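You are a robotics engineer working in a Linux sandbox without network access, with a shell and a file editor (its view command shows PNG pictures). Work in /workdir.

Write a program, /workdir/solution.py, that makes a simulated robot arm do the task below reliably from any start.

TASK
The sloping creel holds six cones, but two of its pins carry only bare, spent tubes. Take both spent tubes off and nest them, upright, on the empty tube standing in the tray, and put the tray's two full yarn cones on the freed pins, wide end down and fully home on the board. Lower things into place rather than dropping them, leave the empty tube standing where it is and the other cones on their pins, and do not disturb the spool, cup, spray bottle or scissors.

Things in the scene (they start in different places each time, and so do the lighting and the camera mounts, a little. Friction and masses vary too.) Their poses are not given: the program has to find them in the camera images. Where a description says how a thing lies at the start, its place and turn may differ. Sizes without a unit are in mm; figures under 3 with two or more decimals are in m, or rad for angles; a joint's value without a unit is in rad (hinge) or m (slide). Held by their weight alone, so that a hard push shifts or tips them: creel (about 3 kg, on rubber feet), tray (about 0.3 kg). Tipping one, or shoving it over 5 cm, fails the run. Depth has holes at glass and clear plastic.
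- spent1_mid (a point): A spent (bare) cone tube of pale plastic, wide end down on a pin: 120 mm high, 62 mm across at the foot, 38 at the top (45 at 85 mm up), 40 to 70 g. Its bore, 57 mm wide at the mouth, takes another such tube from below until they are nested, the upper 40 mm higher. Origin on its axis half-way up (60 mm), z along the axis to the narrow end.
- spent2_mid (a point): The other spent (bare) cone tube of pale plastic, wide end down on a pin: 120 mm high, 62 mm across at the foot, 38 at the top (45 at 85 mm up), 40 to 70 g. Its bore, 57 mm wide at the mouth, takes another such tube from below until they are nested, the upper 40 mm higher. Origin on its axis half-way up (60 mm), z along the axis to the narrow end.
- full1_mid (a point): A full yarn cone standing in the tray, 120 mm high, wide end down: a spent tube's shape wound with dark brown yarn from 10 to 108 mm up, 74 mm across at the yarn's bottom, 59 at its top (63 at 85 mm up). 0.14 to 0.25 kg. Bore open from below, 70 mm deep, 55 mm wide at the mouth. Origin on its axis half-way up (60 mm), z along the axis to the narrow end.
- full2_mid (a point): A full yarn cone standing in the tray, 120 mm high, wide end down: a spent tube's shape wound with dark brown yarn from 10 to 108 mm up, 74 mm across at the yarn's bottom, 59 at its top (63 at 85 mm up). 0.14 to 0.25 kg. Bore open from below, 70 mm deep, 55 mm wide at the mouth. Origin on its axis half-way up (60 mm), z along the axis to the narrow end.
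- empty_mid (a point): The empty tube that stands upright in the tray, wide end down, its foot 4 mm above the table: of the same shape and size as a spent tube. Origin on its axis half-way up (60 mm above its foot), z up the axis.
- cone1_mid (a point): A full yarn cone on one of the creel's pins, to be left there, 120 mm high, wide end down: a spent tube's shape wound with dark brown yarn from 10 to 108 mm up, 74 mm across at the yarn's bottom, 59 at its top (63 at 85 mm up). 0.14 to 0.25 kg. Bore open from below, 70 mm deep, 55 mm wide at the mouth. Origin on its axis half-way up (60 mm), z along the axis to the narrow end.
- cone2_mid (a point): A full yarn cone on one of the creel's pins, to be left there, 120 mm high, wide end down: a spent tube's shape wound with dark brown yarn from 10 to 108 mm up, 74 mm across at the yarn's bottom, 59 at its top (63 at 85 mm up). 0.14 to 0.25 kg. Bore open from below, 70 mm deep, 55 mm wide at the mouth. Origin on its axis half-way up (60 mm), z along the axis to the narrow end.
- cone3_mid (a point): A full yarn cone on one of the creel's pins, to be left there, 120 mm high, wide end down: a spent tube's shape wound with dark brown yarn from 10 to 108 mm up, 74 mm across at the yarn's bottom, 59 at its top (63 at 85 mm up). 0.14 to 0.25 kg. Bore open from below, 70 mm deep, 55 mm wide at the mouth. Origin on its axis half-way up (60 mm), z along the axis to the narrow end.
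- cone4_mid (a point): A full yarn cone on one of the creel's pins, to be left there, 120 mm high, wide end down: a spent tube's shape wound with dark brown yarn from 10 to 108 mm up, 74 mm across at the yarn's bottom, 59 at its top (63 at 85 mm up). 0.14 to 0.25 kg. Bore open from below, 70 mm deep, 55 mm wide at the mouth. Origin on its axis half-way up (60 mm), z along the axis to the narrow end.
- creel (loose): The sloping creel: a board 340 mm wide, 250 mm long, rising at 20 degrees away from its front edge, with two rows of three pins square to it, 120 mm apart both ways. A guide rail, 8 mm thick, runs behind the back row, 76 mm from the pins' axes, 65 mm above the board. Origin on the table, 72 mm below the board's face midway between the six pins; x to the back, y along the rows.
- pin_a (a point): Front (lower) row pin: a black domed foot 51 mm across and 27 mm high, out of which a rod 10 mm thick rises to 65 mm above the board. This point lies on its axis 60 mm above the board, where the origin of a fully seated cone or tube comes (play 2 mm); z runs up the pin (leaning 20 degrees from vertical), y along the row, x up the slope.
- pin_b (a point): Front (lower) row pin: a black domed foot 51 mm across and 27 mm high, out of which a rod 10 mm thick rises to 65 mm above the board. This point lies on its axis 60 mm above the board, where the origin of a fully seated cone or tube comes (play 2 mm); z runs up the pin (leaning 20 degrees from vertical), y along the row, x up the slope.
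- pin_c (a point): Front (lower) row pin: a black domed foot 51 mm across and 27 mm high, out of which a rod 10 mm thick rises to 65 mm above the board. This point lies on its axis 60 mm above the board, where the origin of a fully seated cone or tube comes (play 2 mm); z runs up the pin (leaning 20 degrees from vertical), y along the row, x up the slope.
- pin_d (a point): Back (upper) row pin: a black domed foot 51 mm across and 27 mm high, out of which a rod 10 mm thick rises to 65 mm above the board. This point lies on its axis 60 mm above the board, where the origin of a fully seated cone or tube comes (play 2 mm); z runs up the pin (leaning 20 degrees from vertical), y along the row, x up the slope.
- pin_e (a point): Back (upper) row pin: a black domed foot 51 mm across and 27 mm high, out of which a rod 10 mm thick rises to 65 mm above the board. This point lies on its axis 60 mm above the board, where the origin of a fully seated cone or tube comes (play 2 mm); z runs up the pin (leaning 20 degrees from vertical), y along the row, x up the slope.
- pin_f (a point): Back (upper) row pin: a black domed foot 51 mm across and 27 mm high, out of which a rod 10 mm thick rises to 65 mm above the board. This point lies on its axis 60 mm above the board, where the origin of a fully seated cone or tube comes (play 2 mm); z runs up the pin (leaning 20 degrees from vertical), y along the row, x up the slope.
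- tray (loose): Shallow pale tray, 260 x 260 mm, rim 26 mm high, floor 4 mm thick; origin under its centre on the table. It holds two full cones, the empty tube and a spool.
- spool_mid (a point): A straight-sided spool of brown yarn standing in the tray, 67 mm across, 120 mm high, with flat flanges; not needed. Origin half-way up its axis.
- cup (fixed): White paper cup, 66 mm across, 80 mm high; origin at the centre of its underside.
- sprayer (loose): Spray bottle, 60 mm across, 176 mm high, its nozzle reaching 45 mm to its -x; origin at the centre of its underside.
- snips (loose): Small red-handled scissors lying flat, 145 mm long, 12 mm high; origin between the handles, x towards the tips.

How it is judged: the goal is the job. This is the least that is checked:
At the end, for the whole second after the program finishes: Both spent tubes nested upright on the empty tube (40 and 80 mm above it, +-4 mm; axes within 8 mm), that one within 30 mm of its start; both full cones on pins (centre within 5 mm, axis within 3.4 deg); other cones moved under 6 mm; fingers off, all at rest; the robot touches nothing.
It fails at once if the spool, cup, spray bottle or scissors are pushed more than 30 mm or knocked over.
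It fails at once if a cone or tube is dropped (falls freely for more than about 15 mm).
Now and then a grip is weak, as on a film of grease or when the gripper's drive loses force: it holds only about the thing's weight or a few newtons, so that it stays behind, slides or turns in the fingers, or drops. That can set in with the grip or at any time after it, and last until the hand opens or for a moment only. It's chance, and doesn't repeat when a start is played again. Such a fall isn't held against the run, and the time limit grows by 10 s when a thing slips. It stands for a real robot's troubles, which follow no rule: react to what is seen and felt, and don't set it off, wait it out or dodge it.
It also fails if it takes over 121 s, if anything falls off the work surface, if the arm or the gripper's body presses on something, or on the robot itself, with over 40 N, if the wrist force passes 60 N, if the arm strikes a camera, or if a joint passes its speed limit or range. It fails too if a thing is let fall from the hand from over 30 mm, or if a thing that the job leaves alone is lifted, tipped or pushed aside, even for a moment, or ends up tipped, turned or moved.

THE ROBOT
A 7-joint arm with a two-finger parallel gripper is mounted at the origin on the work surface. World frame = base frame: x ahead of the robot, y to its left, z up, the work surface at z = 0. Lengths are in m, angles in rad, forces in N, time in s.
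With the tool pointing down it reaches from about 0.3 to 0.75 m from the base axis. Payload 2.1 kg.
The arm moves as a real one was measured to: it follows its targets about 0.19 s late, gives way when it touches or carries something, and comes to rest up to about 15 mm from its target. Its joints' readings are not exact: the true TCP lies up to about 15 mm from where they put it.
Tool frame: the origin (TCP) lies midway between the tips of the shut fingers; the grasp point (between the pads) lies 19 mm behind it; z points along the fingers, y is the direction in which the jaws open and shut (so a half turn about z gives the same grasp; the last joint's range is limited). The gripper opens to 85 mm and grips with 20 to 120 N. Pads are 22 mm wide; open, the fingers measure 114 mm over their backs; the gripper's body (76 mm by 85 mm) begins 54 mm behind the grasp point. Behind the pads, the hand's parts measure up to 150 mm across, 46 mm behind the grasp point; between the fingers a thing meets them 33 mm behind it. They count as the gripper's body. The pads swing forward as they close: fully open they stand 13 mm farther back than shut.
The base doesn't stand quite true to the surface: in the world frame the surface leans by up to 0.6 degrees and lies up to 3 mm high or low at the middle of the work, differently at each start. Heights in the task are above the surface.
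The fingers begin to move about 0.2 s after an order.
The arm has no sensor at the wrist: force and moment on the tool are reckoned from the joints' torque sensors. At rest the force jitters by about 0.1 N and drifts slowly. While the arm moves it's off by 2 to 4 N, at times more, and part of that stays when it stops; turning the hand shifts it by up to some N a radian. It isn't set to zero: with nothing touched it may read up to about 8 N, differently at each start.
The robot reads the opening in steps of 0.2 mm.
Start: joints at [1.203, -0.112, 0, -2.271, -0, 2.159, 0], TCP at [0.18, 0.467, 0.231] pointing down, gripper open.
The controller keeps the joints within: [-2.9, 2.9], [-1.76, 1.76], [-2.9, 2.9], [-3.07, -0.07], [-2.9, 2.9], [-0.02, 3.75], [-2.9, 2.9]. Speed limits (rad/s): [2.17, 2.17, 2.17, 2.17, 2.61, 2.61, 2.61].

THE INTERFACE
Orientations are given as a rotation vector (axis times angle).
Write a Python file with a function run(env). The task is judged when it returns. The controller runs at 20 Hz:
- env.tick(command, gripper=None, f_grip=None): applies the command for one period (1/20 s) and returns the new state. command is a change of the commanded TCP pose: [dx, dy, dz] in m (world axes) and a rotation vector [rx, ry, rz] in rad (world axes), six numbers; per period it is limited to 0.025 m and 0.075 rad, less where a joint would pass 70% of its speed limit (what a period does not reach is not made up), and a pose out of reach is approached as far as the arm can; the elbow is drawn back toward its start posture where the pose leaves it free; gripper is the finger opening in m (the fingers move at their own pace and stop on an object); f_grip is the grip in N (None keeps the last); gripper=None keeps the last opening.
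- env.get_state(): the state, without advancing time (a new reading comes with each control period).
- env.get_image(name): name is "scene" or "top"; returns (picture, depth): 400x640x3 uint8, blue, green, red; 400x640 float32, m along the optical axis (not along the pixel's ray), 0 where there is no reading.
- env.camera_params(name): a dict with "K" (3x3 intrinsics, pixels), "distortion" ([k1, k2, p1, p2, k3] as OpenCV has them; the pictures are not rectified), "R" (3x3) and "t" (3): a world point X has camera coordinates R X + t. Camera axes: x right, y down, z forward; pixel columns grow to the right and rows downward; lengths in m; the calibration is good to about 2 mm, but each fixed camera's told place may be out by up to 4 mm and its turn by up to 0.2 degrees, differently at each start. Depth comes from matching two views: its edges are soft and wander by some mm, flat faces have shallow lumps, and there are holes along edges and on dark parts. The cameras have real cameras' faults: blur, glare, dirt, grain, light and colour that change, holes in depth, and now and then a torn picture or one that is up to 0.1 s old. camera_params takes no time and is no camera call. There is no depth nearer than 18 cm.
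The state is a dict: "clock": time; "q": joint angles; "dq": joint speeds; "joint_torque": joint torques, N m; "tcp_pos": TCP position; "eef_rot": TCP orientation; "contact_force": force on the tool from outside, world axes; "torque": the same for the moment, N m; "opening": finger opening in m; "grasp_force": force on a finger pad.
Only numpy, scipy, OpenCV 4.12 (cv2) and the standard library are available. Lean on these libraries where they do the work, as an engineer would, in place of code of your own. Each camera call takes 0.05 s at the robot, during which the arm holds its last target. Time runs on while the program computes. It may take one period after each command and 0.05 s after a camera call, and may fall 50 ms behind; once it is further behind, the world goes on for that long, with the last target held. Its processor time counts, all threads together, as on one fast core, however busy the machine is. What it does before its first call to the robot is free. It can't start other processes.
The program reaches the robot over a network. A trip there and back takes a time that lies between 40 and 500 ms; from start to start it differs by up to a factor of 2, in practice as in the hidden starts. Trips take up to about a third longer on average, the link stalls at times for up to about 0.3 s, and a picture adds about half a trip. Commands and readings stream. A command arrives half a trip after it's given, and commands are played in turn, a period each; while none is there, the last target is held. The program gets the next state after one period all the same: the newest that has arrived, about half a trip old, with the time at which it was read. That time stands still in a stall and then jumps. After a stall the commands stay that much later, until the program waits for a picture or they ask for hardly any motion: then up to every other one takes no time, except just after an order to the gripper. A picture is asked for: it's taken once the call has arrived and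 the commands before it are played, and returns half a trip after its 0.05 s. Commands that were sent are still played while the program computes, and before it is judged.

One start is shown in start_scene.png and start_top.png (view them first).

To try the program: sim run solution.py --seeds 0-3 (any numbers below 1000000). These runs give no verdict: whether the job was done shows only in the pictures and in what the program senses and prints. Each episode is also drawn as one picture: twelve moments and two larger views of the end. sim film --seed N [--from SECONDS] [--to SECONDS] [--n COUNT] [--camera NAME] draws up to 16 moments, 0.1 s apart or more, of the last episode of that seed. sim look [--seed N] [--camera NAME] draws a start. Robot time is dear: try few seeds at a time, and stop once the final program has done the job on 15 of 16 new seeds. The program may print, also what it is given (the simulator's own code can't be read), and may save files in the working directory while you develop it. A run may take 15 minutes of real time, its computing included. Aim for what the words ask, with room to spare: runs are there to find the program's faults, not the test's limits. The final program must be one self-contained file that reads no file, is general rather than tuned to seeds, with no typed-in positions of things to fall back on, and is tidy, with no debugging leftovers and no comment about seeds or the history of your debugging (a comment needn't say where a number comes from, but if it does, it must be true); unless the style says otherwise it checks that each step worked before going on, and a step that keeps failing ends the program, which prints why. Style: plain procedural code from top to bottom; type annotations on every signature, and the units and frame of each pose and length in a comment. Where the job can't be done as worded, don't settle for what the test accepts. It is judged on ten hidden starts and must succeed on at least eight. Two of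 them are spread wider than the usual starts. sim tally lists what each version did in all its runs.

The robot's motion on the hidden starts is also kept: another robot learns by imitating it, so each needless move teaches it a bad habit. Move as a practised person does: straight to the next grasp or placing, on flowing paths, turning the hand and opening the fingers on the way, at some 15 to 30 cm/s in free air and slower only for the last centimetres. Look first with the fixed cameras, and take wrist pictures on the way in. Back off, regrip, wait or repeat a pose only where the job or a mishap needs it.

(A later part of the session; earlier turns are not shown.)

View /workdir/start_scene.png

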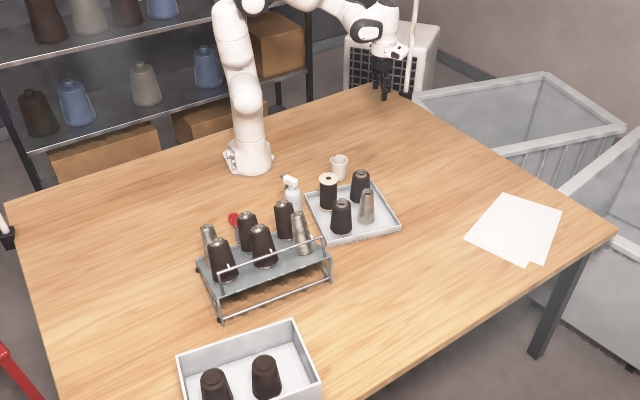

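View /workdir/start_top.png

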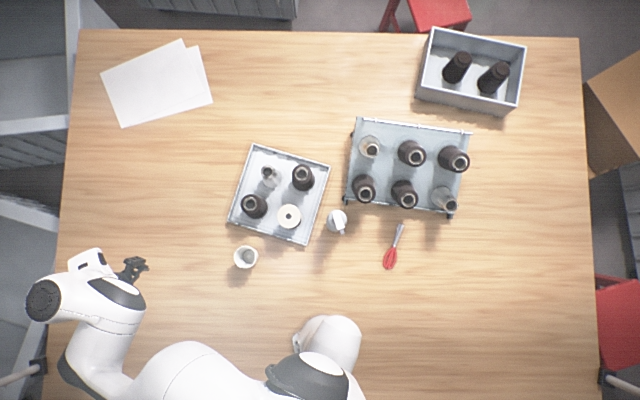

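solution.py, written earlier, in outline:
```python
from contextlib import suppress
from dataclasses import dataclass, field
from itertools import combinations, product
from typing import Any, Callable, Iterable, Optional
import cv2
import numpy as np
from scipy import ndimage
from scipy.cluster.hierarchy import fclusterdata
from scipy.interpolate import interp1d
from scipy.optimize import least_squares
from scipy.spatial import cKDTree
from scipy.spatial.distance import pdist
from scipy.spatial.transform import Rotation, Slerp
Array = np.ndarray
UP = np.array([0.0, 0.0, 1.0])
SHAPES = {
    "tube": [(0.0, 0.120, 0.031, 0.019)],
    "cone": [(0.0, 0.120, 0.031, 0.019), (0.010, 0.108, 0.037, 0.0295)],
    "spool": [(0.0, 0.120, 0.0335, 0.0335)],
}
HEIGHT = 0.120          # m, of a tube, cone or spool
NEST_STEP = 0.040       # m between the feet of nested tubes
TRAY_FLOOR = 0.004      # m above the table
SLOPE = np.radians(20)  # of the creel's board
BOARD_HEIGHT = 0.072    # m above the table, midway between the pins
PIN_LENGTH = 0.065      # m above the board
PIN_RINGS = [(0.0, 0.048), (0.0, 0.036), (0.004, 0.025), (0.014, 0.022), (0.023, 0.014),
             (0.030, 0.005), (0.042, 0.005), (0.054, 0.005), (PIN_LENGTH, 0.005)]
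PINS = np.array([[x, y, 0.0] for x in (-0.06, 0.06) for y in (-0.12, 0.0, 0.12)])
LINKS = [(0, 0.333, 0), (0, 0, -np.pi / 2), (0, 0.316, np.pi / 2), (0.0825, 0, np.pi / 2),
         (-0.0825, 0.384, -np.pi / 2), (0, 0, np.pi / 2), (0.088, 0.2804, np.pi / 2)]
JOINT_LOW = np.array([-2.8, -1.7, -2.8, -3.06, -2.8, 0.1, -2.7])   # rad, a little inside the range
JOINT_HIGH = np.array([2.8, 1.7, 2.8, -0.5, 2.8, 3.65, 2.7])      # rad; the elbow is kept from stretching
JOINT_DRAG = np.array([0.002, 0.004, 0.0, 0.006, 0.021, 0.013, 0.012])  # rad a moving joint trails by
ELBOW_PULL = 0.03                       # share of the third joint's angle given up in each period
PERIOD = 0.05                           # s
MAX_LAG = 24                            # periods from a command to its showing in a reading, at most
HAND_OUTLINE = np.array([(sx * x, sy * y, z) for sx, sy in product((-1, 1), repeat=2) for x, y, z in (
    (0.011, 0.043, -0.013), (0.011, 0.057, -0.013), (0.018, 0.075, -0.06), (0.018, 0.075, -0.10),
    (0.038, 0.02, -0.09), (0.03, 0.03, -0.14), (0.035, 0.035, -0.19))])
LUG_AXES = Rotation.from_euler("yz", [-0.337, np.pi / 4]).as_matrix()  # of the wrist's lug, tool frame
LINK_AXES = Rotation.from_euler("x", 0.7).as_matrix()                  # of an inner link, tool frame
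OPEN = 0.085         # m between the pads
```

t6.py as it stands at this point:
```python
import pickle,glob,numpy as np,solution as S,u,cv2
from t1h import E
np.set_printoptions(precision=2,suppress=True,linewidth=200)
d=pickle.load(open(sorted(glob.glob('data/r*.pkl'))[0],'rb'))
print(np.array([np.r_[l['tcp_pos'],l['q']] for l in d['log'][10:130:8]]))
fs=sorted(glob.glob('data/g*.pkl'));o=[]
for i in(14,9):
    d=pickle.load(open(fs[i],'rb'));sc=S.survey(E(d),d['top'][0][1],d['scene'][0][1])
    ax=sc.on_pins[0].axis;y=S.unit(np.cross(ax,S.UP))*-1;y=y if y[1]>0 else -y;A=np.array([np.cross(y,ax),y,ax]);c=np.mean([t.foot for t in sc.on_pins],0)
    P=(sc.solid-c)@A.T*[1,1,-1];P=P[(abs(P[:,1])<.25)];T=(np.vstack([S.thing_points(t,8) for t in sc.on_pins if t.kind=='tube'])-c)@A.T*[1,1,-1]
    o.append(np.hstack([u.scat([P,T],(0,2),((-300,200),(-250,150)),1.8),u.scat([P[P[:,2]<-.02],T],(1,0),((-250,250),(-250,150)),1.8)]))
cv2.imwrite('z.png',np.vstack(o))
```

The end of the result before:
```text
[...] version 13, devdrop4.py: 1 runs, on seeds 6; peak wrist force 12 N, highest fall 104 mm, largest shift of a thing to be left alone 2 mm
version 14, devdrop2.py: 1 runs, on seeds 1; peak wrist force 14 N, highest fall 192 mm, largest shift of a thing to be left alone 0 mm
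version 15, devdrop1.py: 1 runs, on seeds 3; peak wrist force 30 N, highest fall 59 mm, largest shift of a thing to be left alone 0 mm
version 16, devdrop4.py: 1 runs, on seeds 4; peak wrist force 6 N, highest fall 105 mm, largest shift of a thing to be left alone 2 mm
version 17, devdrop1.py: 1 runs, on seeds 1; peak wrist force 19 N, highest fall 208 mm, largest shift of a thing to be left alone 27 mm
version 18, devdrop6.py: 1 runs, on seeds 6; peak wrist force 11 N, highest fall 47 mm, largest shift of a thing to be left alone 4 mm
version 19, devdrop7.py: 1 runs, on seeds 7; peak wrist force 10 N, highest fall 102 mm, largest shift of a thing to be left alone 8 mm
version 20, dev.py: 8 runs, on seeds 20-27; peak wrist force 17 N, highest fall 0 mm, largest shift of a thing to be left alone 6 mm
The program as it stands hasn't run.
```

```bash
cd /workdir && sim tally --help; sim --help; sim run --help; ls -t pics | head -20; ls -t data | head -10; ls -t /tmp/bash_jobs.*/ | head -30
```

```bash
cd /workdir && for d in $(ls -t -d /tmp/bash_jobs.*/*); do if grep -q "seed 2[0-7]" $d/stdout 2>/dev/null; then echo == $d; cat $d/stdout | head -150; fi; done | head -330
```

```text
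usage: sim tally [-h] [program]

positional arguments:
  program

options:
  -h, --help  show this help message and exit
usage: sim [-h] {run,look,film,tally} ...

positional arguments:
  {run,look,film,tally}

options:
  -h, --help            show this help message and exit
usage: sim run [-h] [--seeds SEEDS] [--film] program

positional arguments:
  program

options:
  -h, --help     show this help message and exit
  --seeds SEEDS
  --film
film_54_27.png
film_54_26.png
film_54_25.png
film_54_24.png
film_54_23.png
film_54_22.png
film_54_21.png
film_54_20.png
film_43_7.png
film_45_6.png
film_46_1.png
film_44_4.png
part_0_6.png
film_42_3.png
film_39_1.png
film_41_6.png
film_40_0.png
film_37_2.png
film_38_0.png
film_36_1.png
r1799226806482.pkl
r1799226795271.pkl
r1799226793023.pkl
r1799226792065.pkl
r1799226676461.pkl
r1799226666157.pkl
r1799226660674.pkl
r1799226652272.pkl
r1799226445276.pkl
r1799226424014.pkl
9fd5a8209b4c
```

```bash
cd /workdir && cat > t15.py <<'E'
import pickle,glob,numpy as np,cv2
fs=sorted(glob.glob('data/r*.pkl'))[-8:]
ims=[]
for f in fs:
    D=pickle.load(open(f,'rb'));S=[s for s in D['shots'] if s['n']=='scene']
    a=cv2.cvtColor(S[0]['img'],cv2.COLOR_BGR2GRAY).astype(np.float32);b=cv2.cvtColor(S[-1]['img'],cv2.COLOR_BGR2GRAY).astype(np.float32)
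    b*=np.median(a)/np.median(b)
    im=np.dstack([a,a,b]).clip(0,255).astype(np.uint8)
    cv2.putText(im,f[-12:],(5,20),0,.6,(0,255,0),2)
    ims.append(cv2.resize(im,None,fx=1.5,fy=1.5))
    print(f,len(S),D['log'][-1]['clock'])
for k in range(2):
    q=ims[4*k:4*k+4];cv2.imwrite(f'diff{k}.png',np.vstack([np.hstack(q[:2]),np.hstack(q[2:])]))
E
python3 t15.py
```

View /workdir/diff0.png

View /workdir/diff1.png

```text
data/r1799226652272.pkl 7 43.8833
data/r1799226660674.pkl 7 42.4083
data/r1799226666157.pkl 7 45.6833
data/r1799226676461.pkl 7 45.9417
data/r1799226792065.pkl 7 40.5083
data/r1799226793023.pkl 7 46.4333
data/r1799226795271.pkl 7 45.6833
data/r1799226806482.pkl 7 47.2833
```

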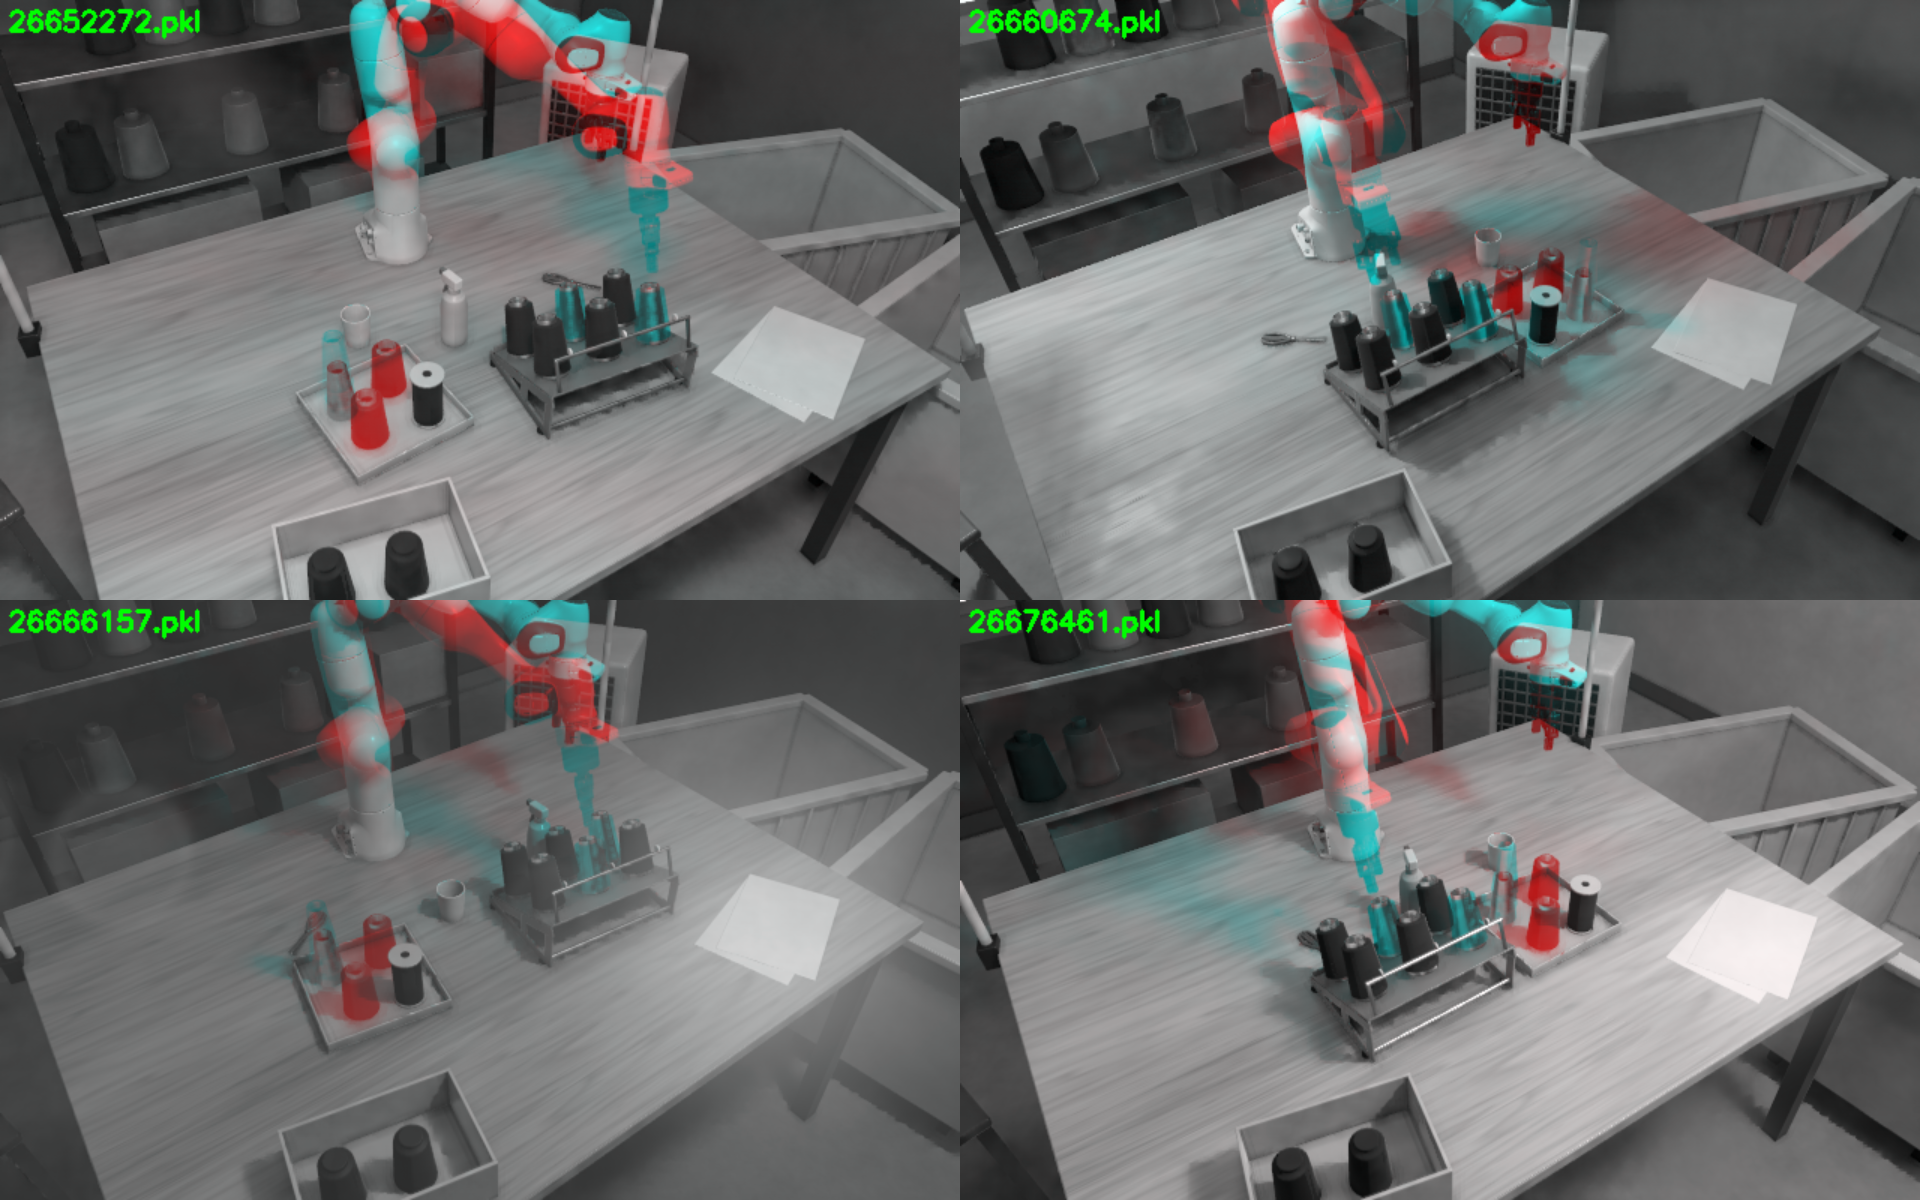

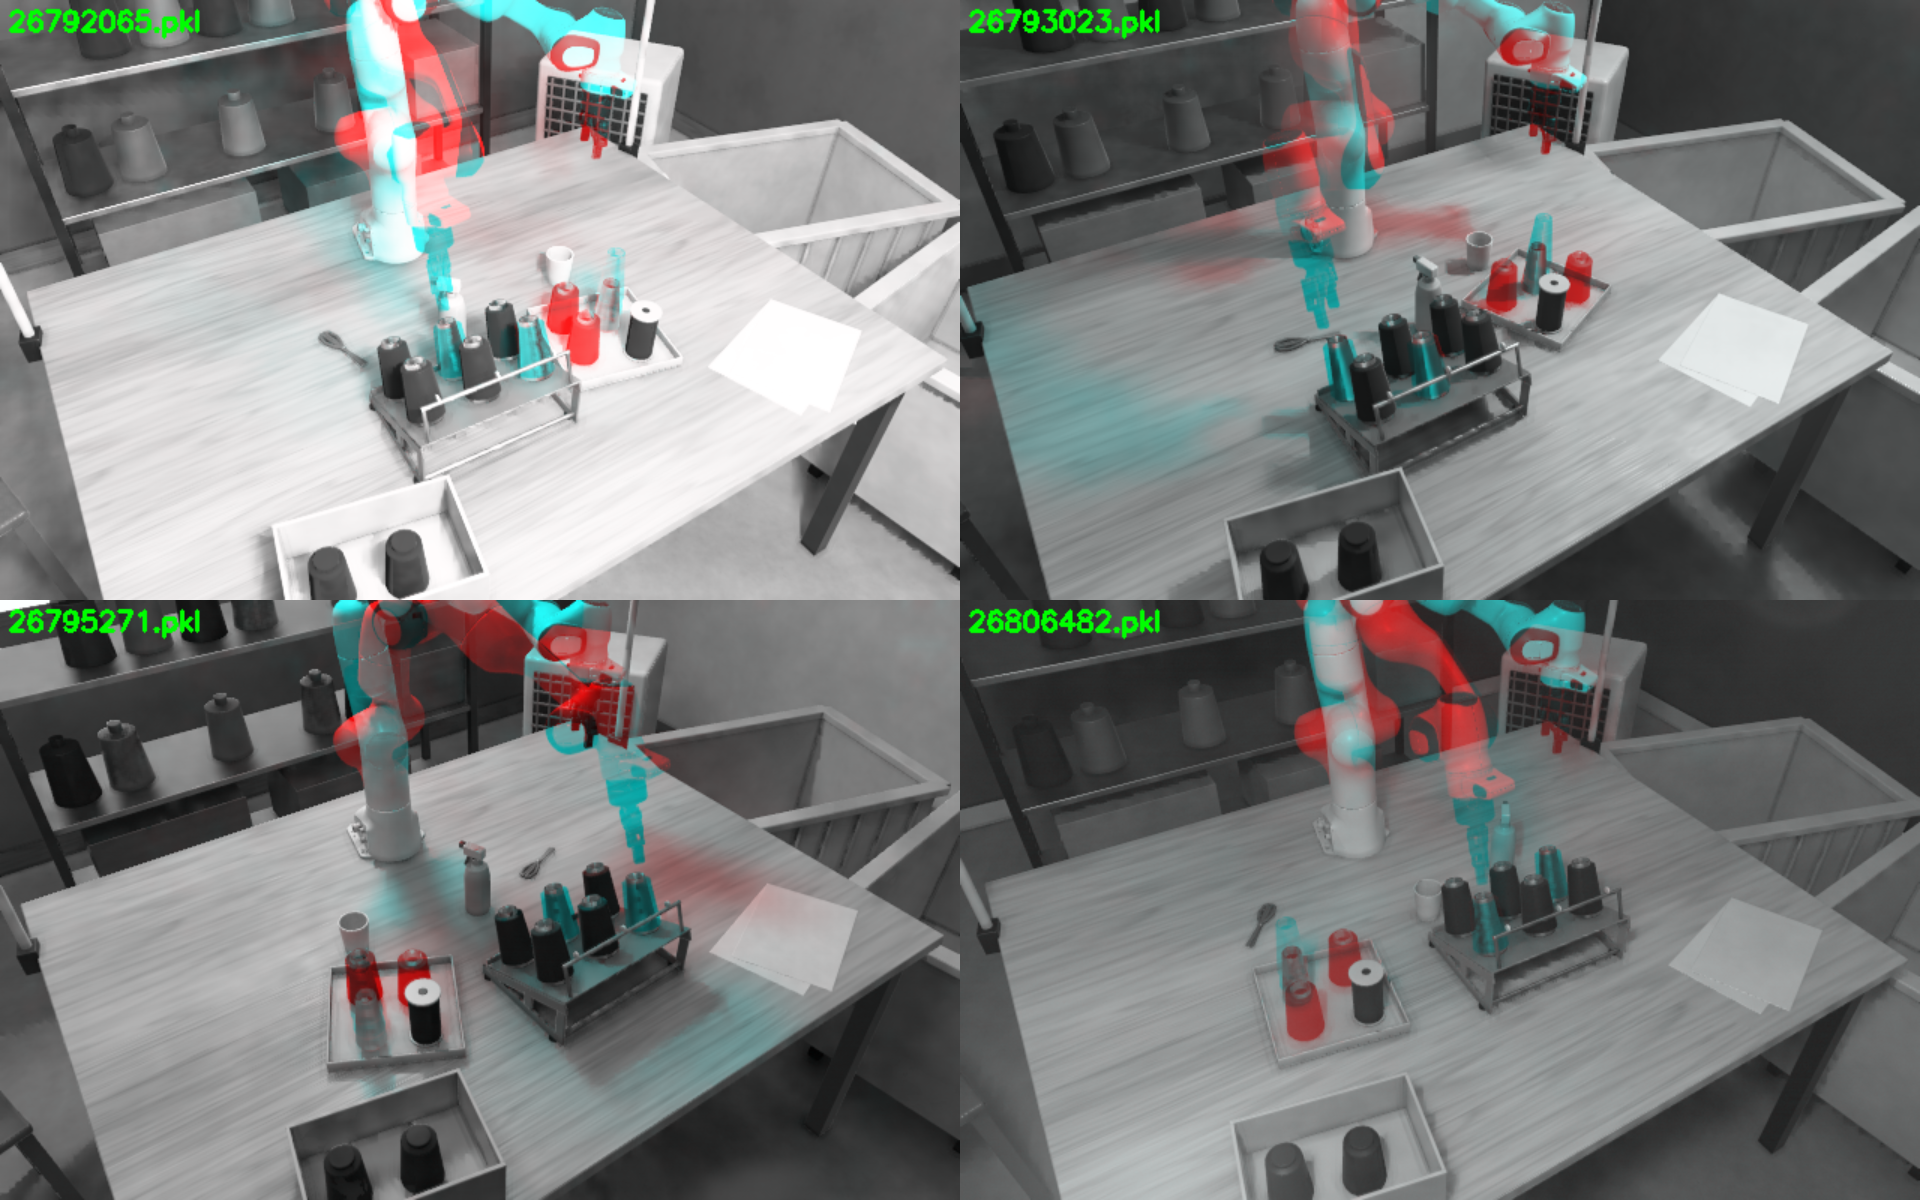

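```bash
cd /workdir && cat > t16.py <<'E'
import pickle,glob,sys,numpy as np,cv2
import solution as S
np.set_printoptions(precision=1,suppress=True,linewidth=200)
fs=sorted(glob.glob('data/r*.pkl'))[-int(sys.argv[1]):]
rows=[]
for f in fs:
    D=pickle.load(open(f,'rb'));sh=[s for s in D['shots'] if s['n']=='scene']
    class E:
        def camera_params(s,n):return D[n+'_p']
    sc=S.survey(E(),D['shots'][0]['depth'],sh[0]['depth'])
    P=D['scene_p']
    def px(X):
        X=X-sc.side.shift; X=X+S.UP*(X[:2]@sc.side.plane[:2]+sc.side.plane[2])
        return cv2.projectPoints(X[None],cv2.Rodrigues(P['R'])[0],P['t'],P['K'],P['distortion'])[0].ravel()
    g=[cv2.cvtColor(s['img'],cv2.COLOR_BGR2GRAY).astype(np.float32) for s in sh]
    out=[]
    for t in [t for t in sc.on_pins if t.kind=='cone']+[t for t in sc.in_tray if t.kind=='spool']:
        u,v=px(t.foot+.09*t.axis).round().astype(int)
        a=g[0][v-14:v+14,u-13:u+13];b=g[-1][v-14:v+14,u-13:u+13]
        try:w=cv2.findTransformECC(a,b,np.eye(2,3,dtype=np.float32),cv2.MOTION_TRANSLATION)[1][:,2]
        except: w=np.array([99,99])
        out.append(w*np.linalg.norm(t.foot-sc.side.centre)/P['K'][0,0]*1e3)
    print(f[-12:],*out)
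    t=[t for t in sc.in_tray if t.kind=='tube'][0]
    u,v=px(t.foot+.03*t.axis).round().astype(int)
    r=[]
    for s in sh:
        c=s['img'][v-30:v+25,u-22:u+22].astype(np.float32);c=(c-c.min())/(c.max()-c.min())*255
        c=cv2.resize(c.astype(np.uint8),None,fx=4,fy=4,interpolation=cv2.INTER_CUBIC)
        cv2.line(c,(88,0),(88,220),(0,255,0));cv2.line(c,(0,170),(176,170),(0,255,0));r.append(c)
    rows.append(np.hstack(r[:6]))
cv2.imwrite('e.png',np.vstack(rows))
E
python3 t16.py 8
```

View /workdir/e.png

```text
26652272.pkl [-0.1  0. ] [0.9 0.6] [-2.2  1.8] [ 4.8 -0.8] [ 0.5 -0. ]
26660674.pkl [ 0.1 -0.1] [-2.8 -4.8] [-0.4  0.7] [ 5.3 -0.7] [ 1.3 -0.9]
26666157.pkl [-1.8  1.3] [-0.9 -3.3] [0.  0.1] [ 1.4 -0.3] [ 0.5 -0.4]
26676461.pkl [-0.4  0.2] [-0.4 -0.5] [-4.9  0.9] [ 0.4 -0. ] [0.1 0.1]
26792065.pkl [-0.   0.1] [-0.3 -0.1] [-0.3  0.5] [ 3.5 -0.5] [0. 0.]
26793023.pkl [-0.1  0.3] [-0.2 -0.1] [1.2 1.2] [ 0.6 -1.3] [-1.2 -0.7]
26795271.pkl [-0.7 -0.3] [-0.2  1.2] [-9.4  2.7] [ 0.9 -1.3] [ 1.1 -0.7]
26806482.pkl [-0.1 -0. ] [1.8 5.7] [-3.   2.3] [0.6 0.3] [-0.1 -0.4]
```

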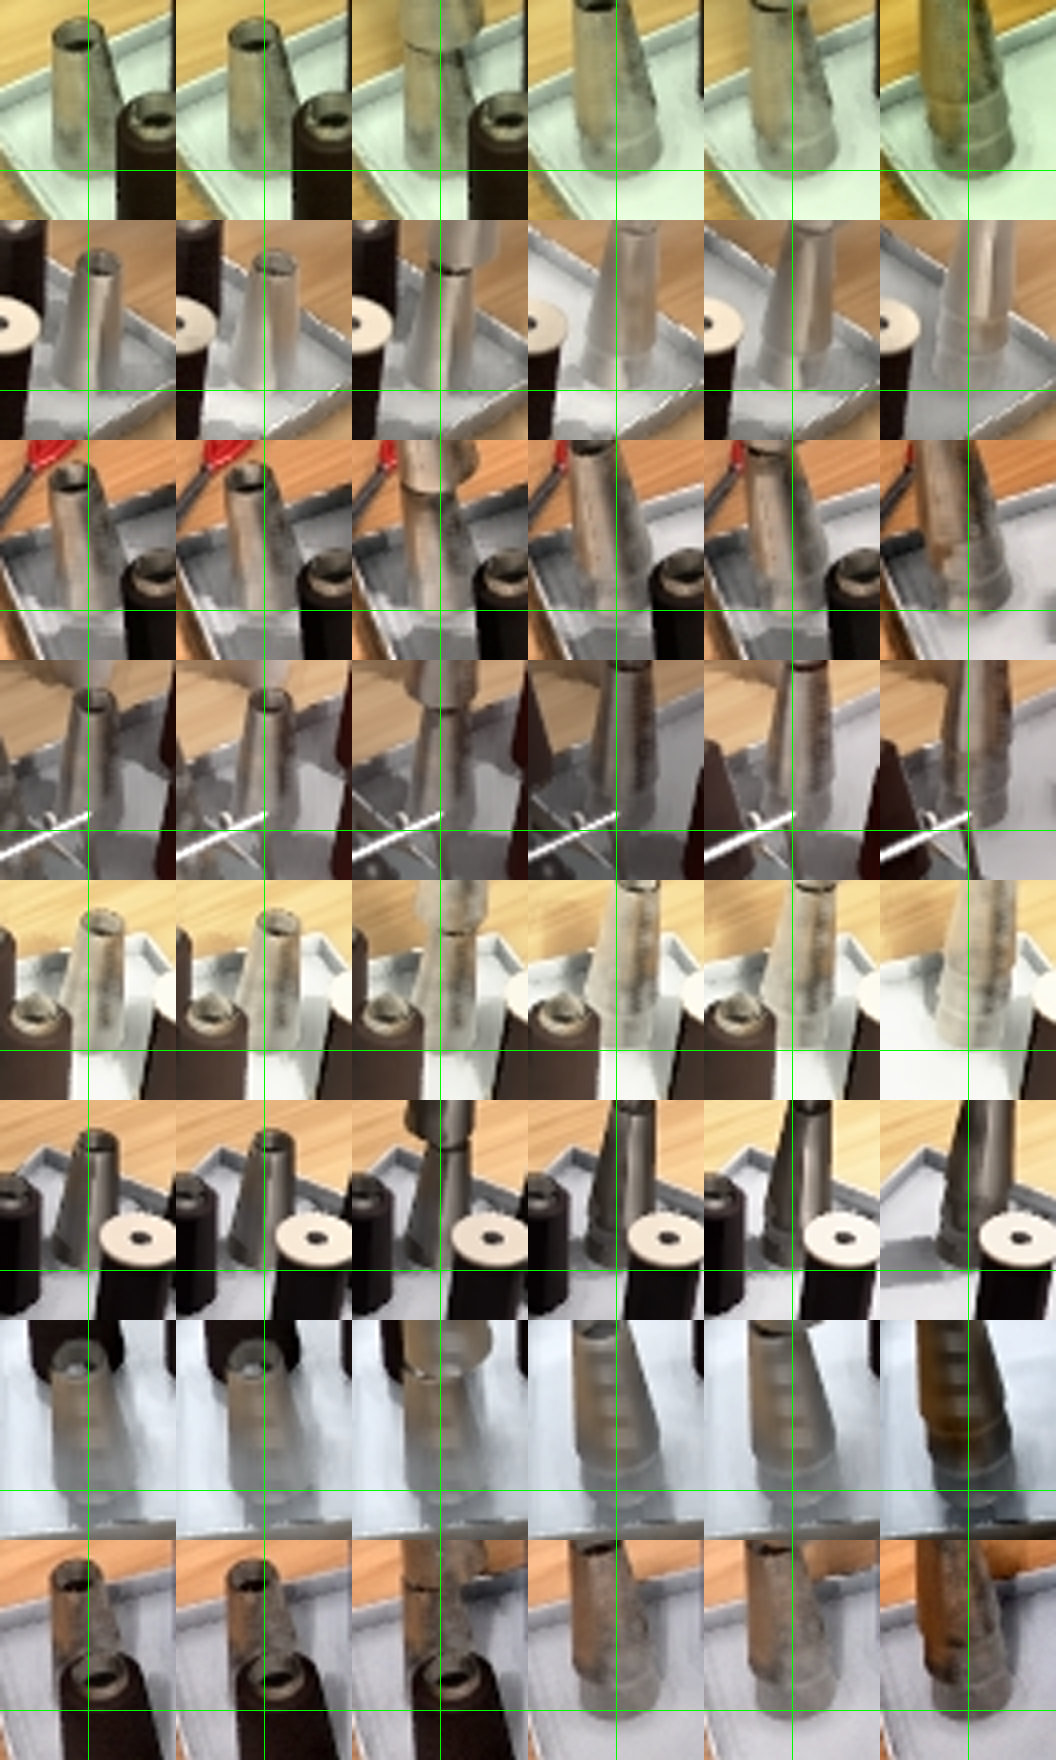

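```bash
cd /workdir && sim tally dev.py | tail -15; cat > t17.py <<'E'
import pickle,glob,sys,numpy as np,cv2
import solution as S
fs=sorted(glob.glob('data/r*.pkl'))[-int(sys.argv[1]):]
rows=[]
for f in fs:
    D=pickle.load(open(f,'rb'));sh=[s for s in D['shots'] if s['n']=='scene']
    class E:
        def camera_params(s,n):return D[n+'_p']
    sc=S.survey(E(),D['shots'][0]['depth'],sh[0]['depth'])
    P=D['scene_p']
    def px(X):
        X=X-sc.side.shift; X=X+S.UP*(X[:2]@sc.side.plane[:2]+sc.side.plane[2])
        return cv2.projectPoints(X[None],cv2.Rodrigues(P['R'])[0],P['t'],P['K'],P['distortion'])[0].ravel()
    r=[]
    for t in [t for t in sc.on_pins if t.kind=='cone']+[t for t in sc.in_tray if t.kind=='spool']:
      u,v=px(t.foot+.11*t.axis).round().astype(int)
      for s in (sh[0],sh[-1]):
        c=s['img'][v-14:v+14,u-14:u+14].astype(np.float32);c=((c-c.min())/(c.max()-c.min()))**.6*255
        c=cv2.resize(c.astype(np.uint8),None,fx=6,fy=6,interpolation=cv2.INTER_CUBIC)
        cv2.line(c,(84,0),(84,220),(0,255,0));cv2.line(c,(0,84),(176,84),(0,255,0));r.append(c)
    rows.append(np.hstack(r))
    print(np.linalg.norm(t.foot-sc.side.centre)/P['K'][0,0]*1e3)
cv2.imwrite('e.png',np.vstack(rows))
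E
python3 t17.py 8; cat pl.py
```

View /workdir/e.png

```text
versions 1-8: 35 runs
version 9, devdrop2.py: 1 runs, on seeds 1; peak wrist force 11 N, highest fall 52 mm, largest shift of a thing to be left alone 37 mm
version 10, devdrop3.py: 1 runs, on seeds 0; peak wrist force 12 N, highest fall 185 mm, largest shift of a thing to be left alone 1 mm
version 11, devdrop4.py: 1 runs, on seeds 2; peak wrist force 14 N, highest fall 194 mm, largest shift of a thing to be left alone 1 mm
version 12, devdrop3.py: 1 runs, on seeds 0; peak wrist force 14 N, highest fall 186 mm, largest shift of a thing to be left alone 0 mm
version 13, devdrop4.py: 1 runs, on seeds 6; peak wrist force 12 N, highest fall 104 mm, largest shift of a thing to be left alone 2 mm
version 14, devdrop2.py: 1 runs, on seeds 1; peak wrist force 14 N, highest fall 192 mm, largest shift of a thing to be left alone 0 mm
version 15, devdrop1.py: 1 runs, on seeds 3; peak wrist force 30 N, highest fall 59 mm, largest shift of a thing to be left alone 0 mm
version 16, devdrop4.py: 1 runs, on seeds 4; peak wrist force 6 N, highest fall 105 mm, largest shift of a thing to be left alone 2 mm
version 17, devdrop1.py: 1 runs, on seeds 1; peak wrist force 19 N, highest fall 208 mm, largest shift of a thing to be left alone 27 mm
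version 18, devdrop6.py: 1 runs, on seeds 6; peak wrist force 11 N, highest fall 47 mm, largest shift of a thing to be left alone 4 mm
version 19, devdrop7.py: 1 runs, on seeds 7; peak wrist force 10 N, highest fall 102 mm, largest shift of a thing to be left alone 8 mm
version 20, dev.py as it stands: 8 runs, on seeds 20-27; peak wrist force 17 N, highest fall 0 mm, largest shift of a thing to be left alone 6 mm
3.048022759350107
3.407101998830177
3.1400634759172545
3.4704076166290347
3.3923360484532306
3.4622006815630155
2.983194398662373
3.054919355123374
from u import *
import sys
def plot(f,out,i0=0,i1=None):
    d=pickle.load(open(f,'rb'));L=d['log'][i0:i1];n=len(L);W=1900;H=230
    G=lambda k:np.array([l[k] for l in L])
    D=10;cmd=G('aim');old=cmd[np.maximum(np.arange(n)-D,0)];R=Ro.from_rotvec(G('aim_rot'));Ro_=R[np.maximum(np.arange(n)-D,0)]
    ch=[('pos',G('tcp_pos')*1e3-[400,0,0],350),('err tool',Ro_.apply(G('tcp_pos')-old,inverse=True)*1e3,20),('rot err',np.degrees((Ro_.inv()*Ro.from_rotvec(G('eef_rot'))).as_rotvec()),4),('F tool',R.apply(G('contact_force')-L[0]['contact_force'],inverse=True),15),('open,gf',np.c_[G('opening')*1e3,G('grasp_force')]-45,50)]
    im=np.full((H*len(ch),W,3),255,np.uint8)
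    for k,(nm,Y,s) in enumerate(ch):
        for g in(-.5,0,.5,1):cv2.line(im,(0,int(k*H+H/2+g*H/2)),(W,int(k*H+H/2+g*H/2)),(0,0,0) if g==1 else (200,)*3)
        cv2.putText(im,nm+' +-%g'%s,(0,k*H+30),0,.5,(0,0,0))
        for y,c in zip(Y.T,[(0,0,255),(0,160,0),(255,0,0)]):
            cv2.polylines(im,[np.c_[np.arange(n)*W/n,k*H+H/2-np.clip(y/s,-1,1)*H/2].astype(np.int32)],False,c,1,cv2.LINE_AA)
    j=0
    for i in range(n):
        if i==0 or L[i]['ph']!=L[i-1]['ph']:
            x=int(i*W/n);cv2.line(im,(x,0),(x,9999),(180,)*3);cv2.putText(im,L[i]['ph']+' %.0f'%L[i]['clock'],(x,12+j%3*14),0,.4,(0,0,0));j+=1
    cv2.imwrite(out,im)
if __name__=='__main__':
    f=sys.argv[1];f=f if '/' in f else sorted(glob.glob('data/r*.pkl'))[int(f)]
    plot(f,sys.argv[2],*map(int,sys.argv[3:]))
```

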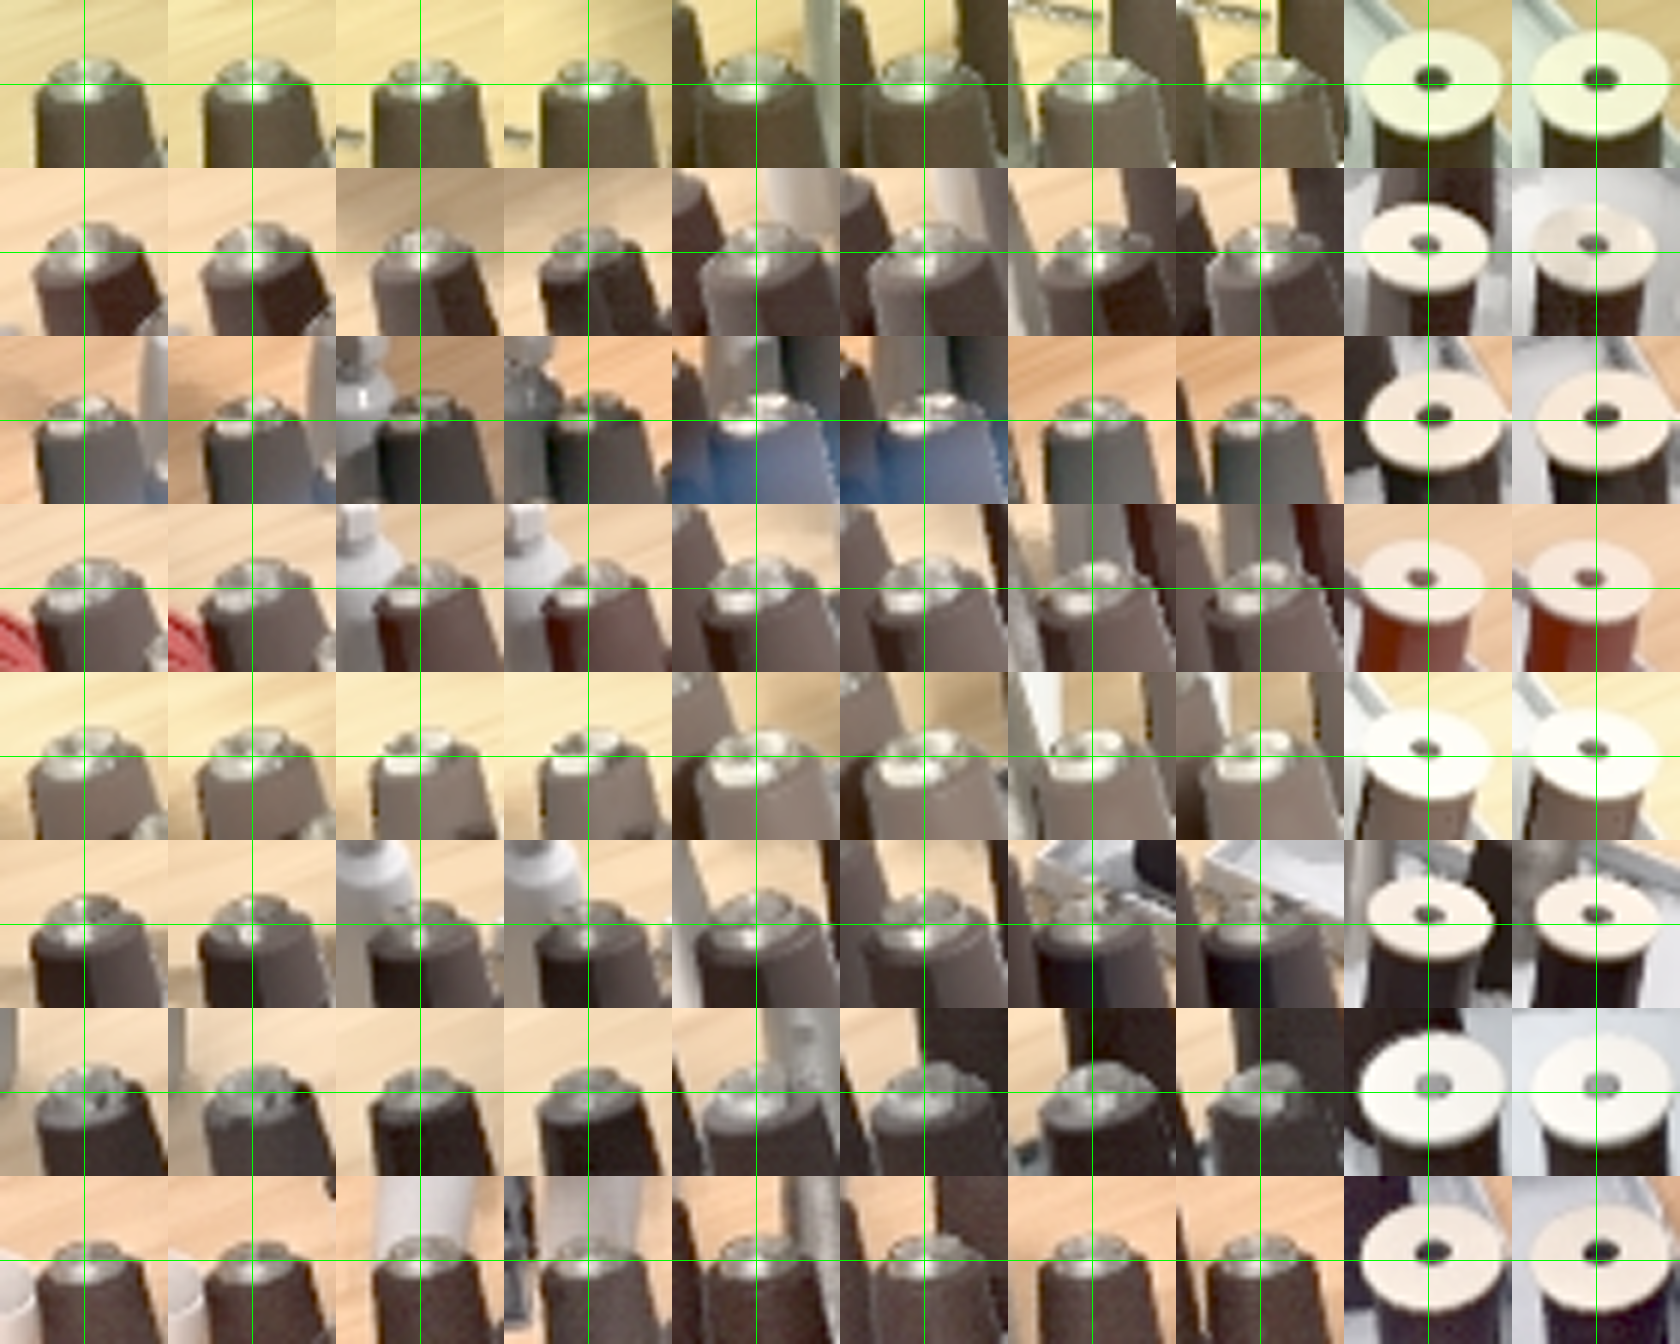

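```bash
cd /workdir && cat > t18.py <<'E'
import pickle,glob,sys,numpy as np
import solution as S
from scipy.spatial.transform import Rotation as Ro
np.set_printoptions(precision=1,suppress=True,linewidth=200)
for f in sorted(glob.glob('data/r*.pkl'))[-int(sys.argv[1]):]:
    D=pickle.load(open(f,'rb'));sh=[s for s in D['shots'] if s['n']=='scene']
    class E:
        def camera_params(s,n):return D[n+'_p']
    sc=S.survey(E(),D['shots'][0]['depth'],sh[0]['depth'])
    P=np.vstack([S.thing_points(t,12) for t in sc.on_pins if t.kind=='cone']+[S.thing_points(t,12) for t in sc.in_tray if t.kind=='spool'])
    Q=S.thing_points([t for t in sc.in_tray if t.kind=='tube'][0],12)
    d=[];e=[]
    for l in D['log']:
        R=Ro.from_rotvec(l['eef_rot']);p=l['tcp_pos']+l['off']
        d.append(S.hand_distance(R.apply(P-p,inverse=True)).min());e.append(S.hand_distance(R.apply(Q-p,inverse=True)).min())
    L=D['log'];ends=[i for i in range(1,len(L)) if L[i]['ph']=='open_hand' and L[i-1]['ph']!='open_hand']
    print(f[-12:],'hand-cones/spool %.0f mm, hand-empty %.0f'%(min(d)*1e3,min(e)*1e3),[((L[i]['tcp_pos']-L[i]['aim'])*1e3)[:2].round(1).tolist() for i in ends])
E
python3 t18.py 8
```

```text
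26652272.pkl hand-cones/spool 23 mm, hand-empty 22 [[-0.6, -1.2], [1.6, 2.3], [-0.8, -1.2], [2.1, 0.3]]
26660674.pkl hand-cones/spool 25 mm, hand-empty 24 [[0.6, 0.6], [-2.5, 1.0], [1.3, 1.6], [-0.1, 2.9]]
26666157.pkl hand-cones/spool 26 mm, hand-empty 22 [[0.3, 0.3], [1.4, 2.5], [-0.2, 0.0], [0.7, 0.8]]
26676461.pkl hand-cones/spool 29 mm, hand-empty 23 [[0.1, 4.6], [2.6, 1.9], [0.3, 0.5], [1.9, 1.3], [-0.5, -0.2]]
26792065.pkl hand-cones/spool 25 mm, hand-empty 22 [[-0.5, 3.4], [1.1, -1.0], [-0.5, 1.8], [0.4, 0.2]]
26793023.pkl hand-cones/spool 32 mm, hand-empty 24 [[2.1, 1.3], [0.9, 0.0], [1.8, 0.8], [0.7, 0.4]]
26795271.pkl hand-cones/spool 28 mm, hand-empty 24 [[-1.0, -1.4], [0.5, 1.5], [0.2, -1.2], [-0.2, 0.5]]
26806482.pkl hand-cones/spool 21 mm, hand-empty 20 [[-3.7, 3.8], [1.2, -0.7], [-0.1, 2.5], [0.4, -1.4], [0.5, 1.3]]
```

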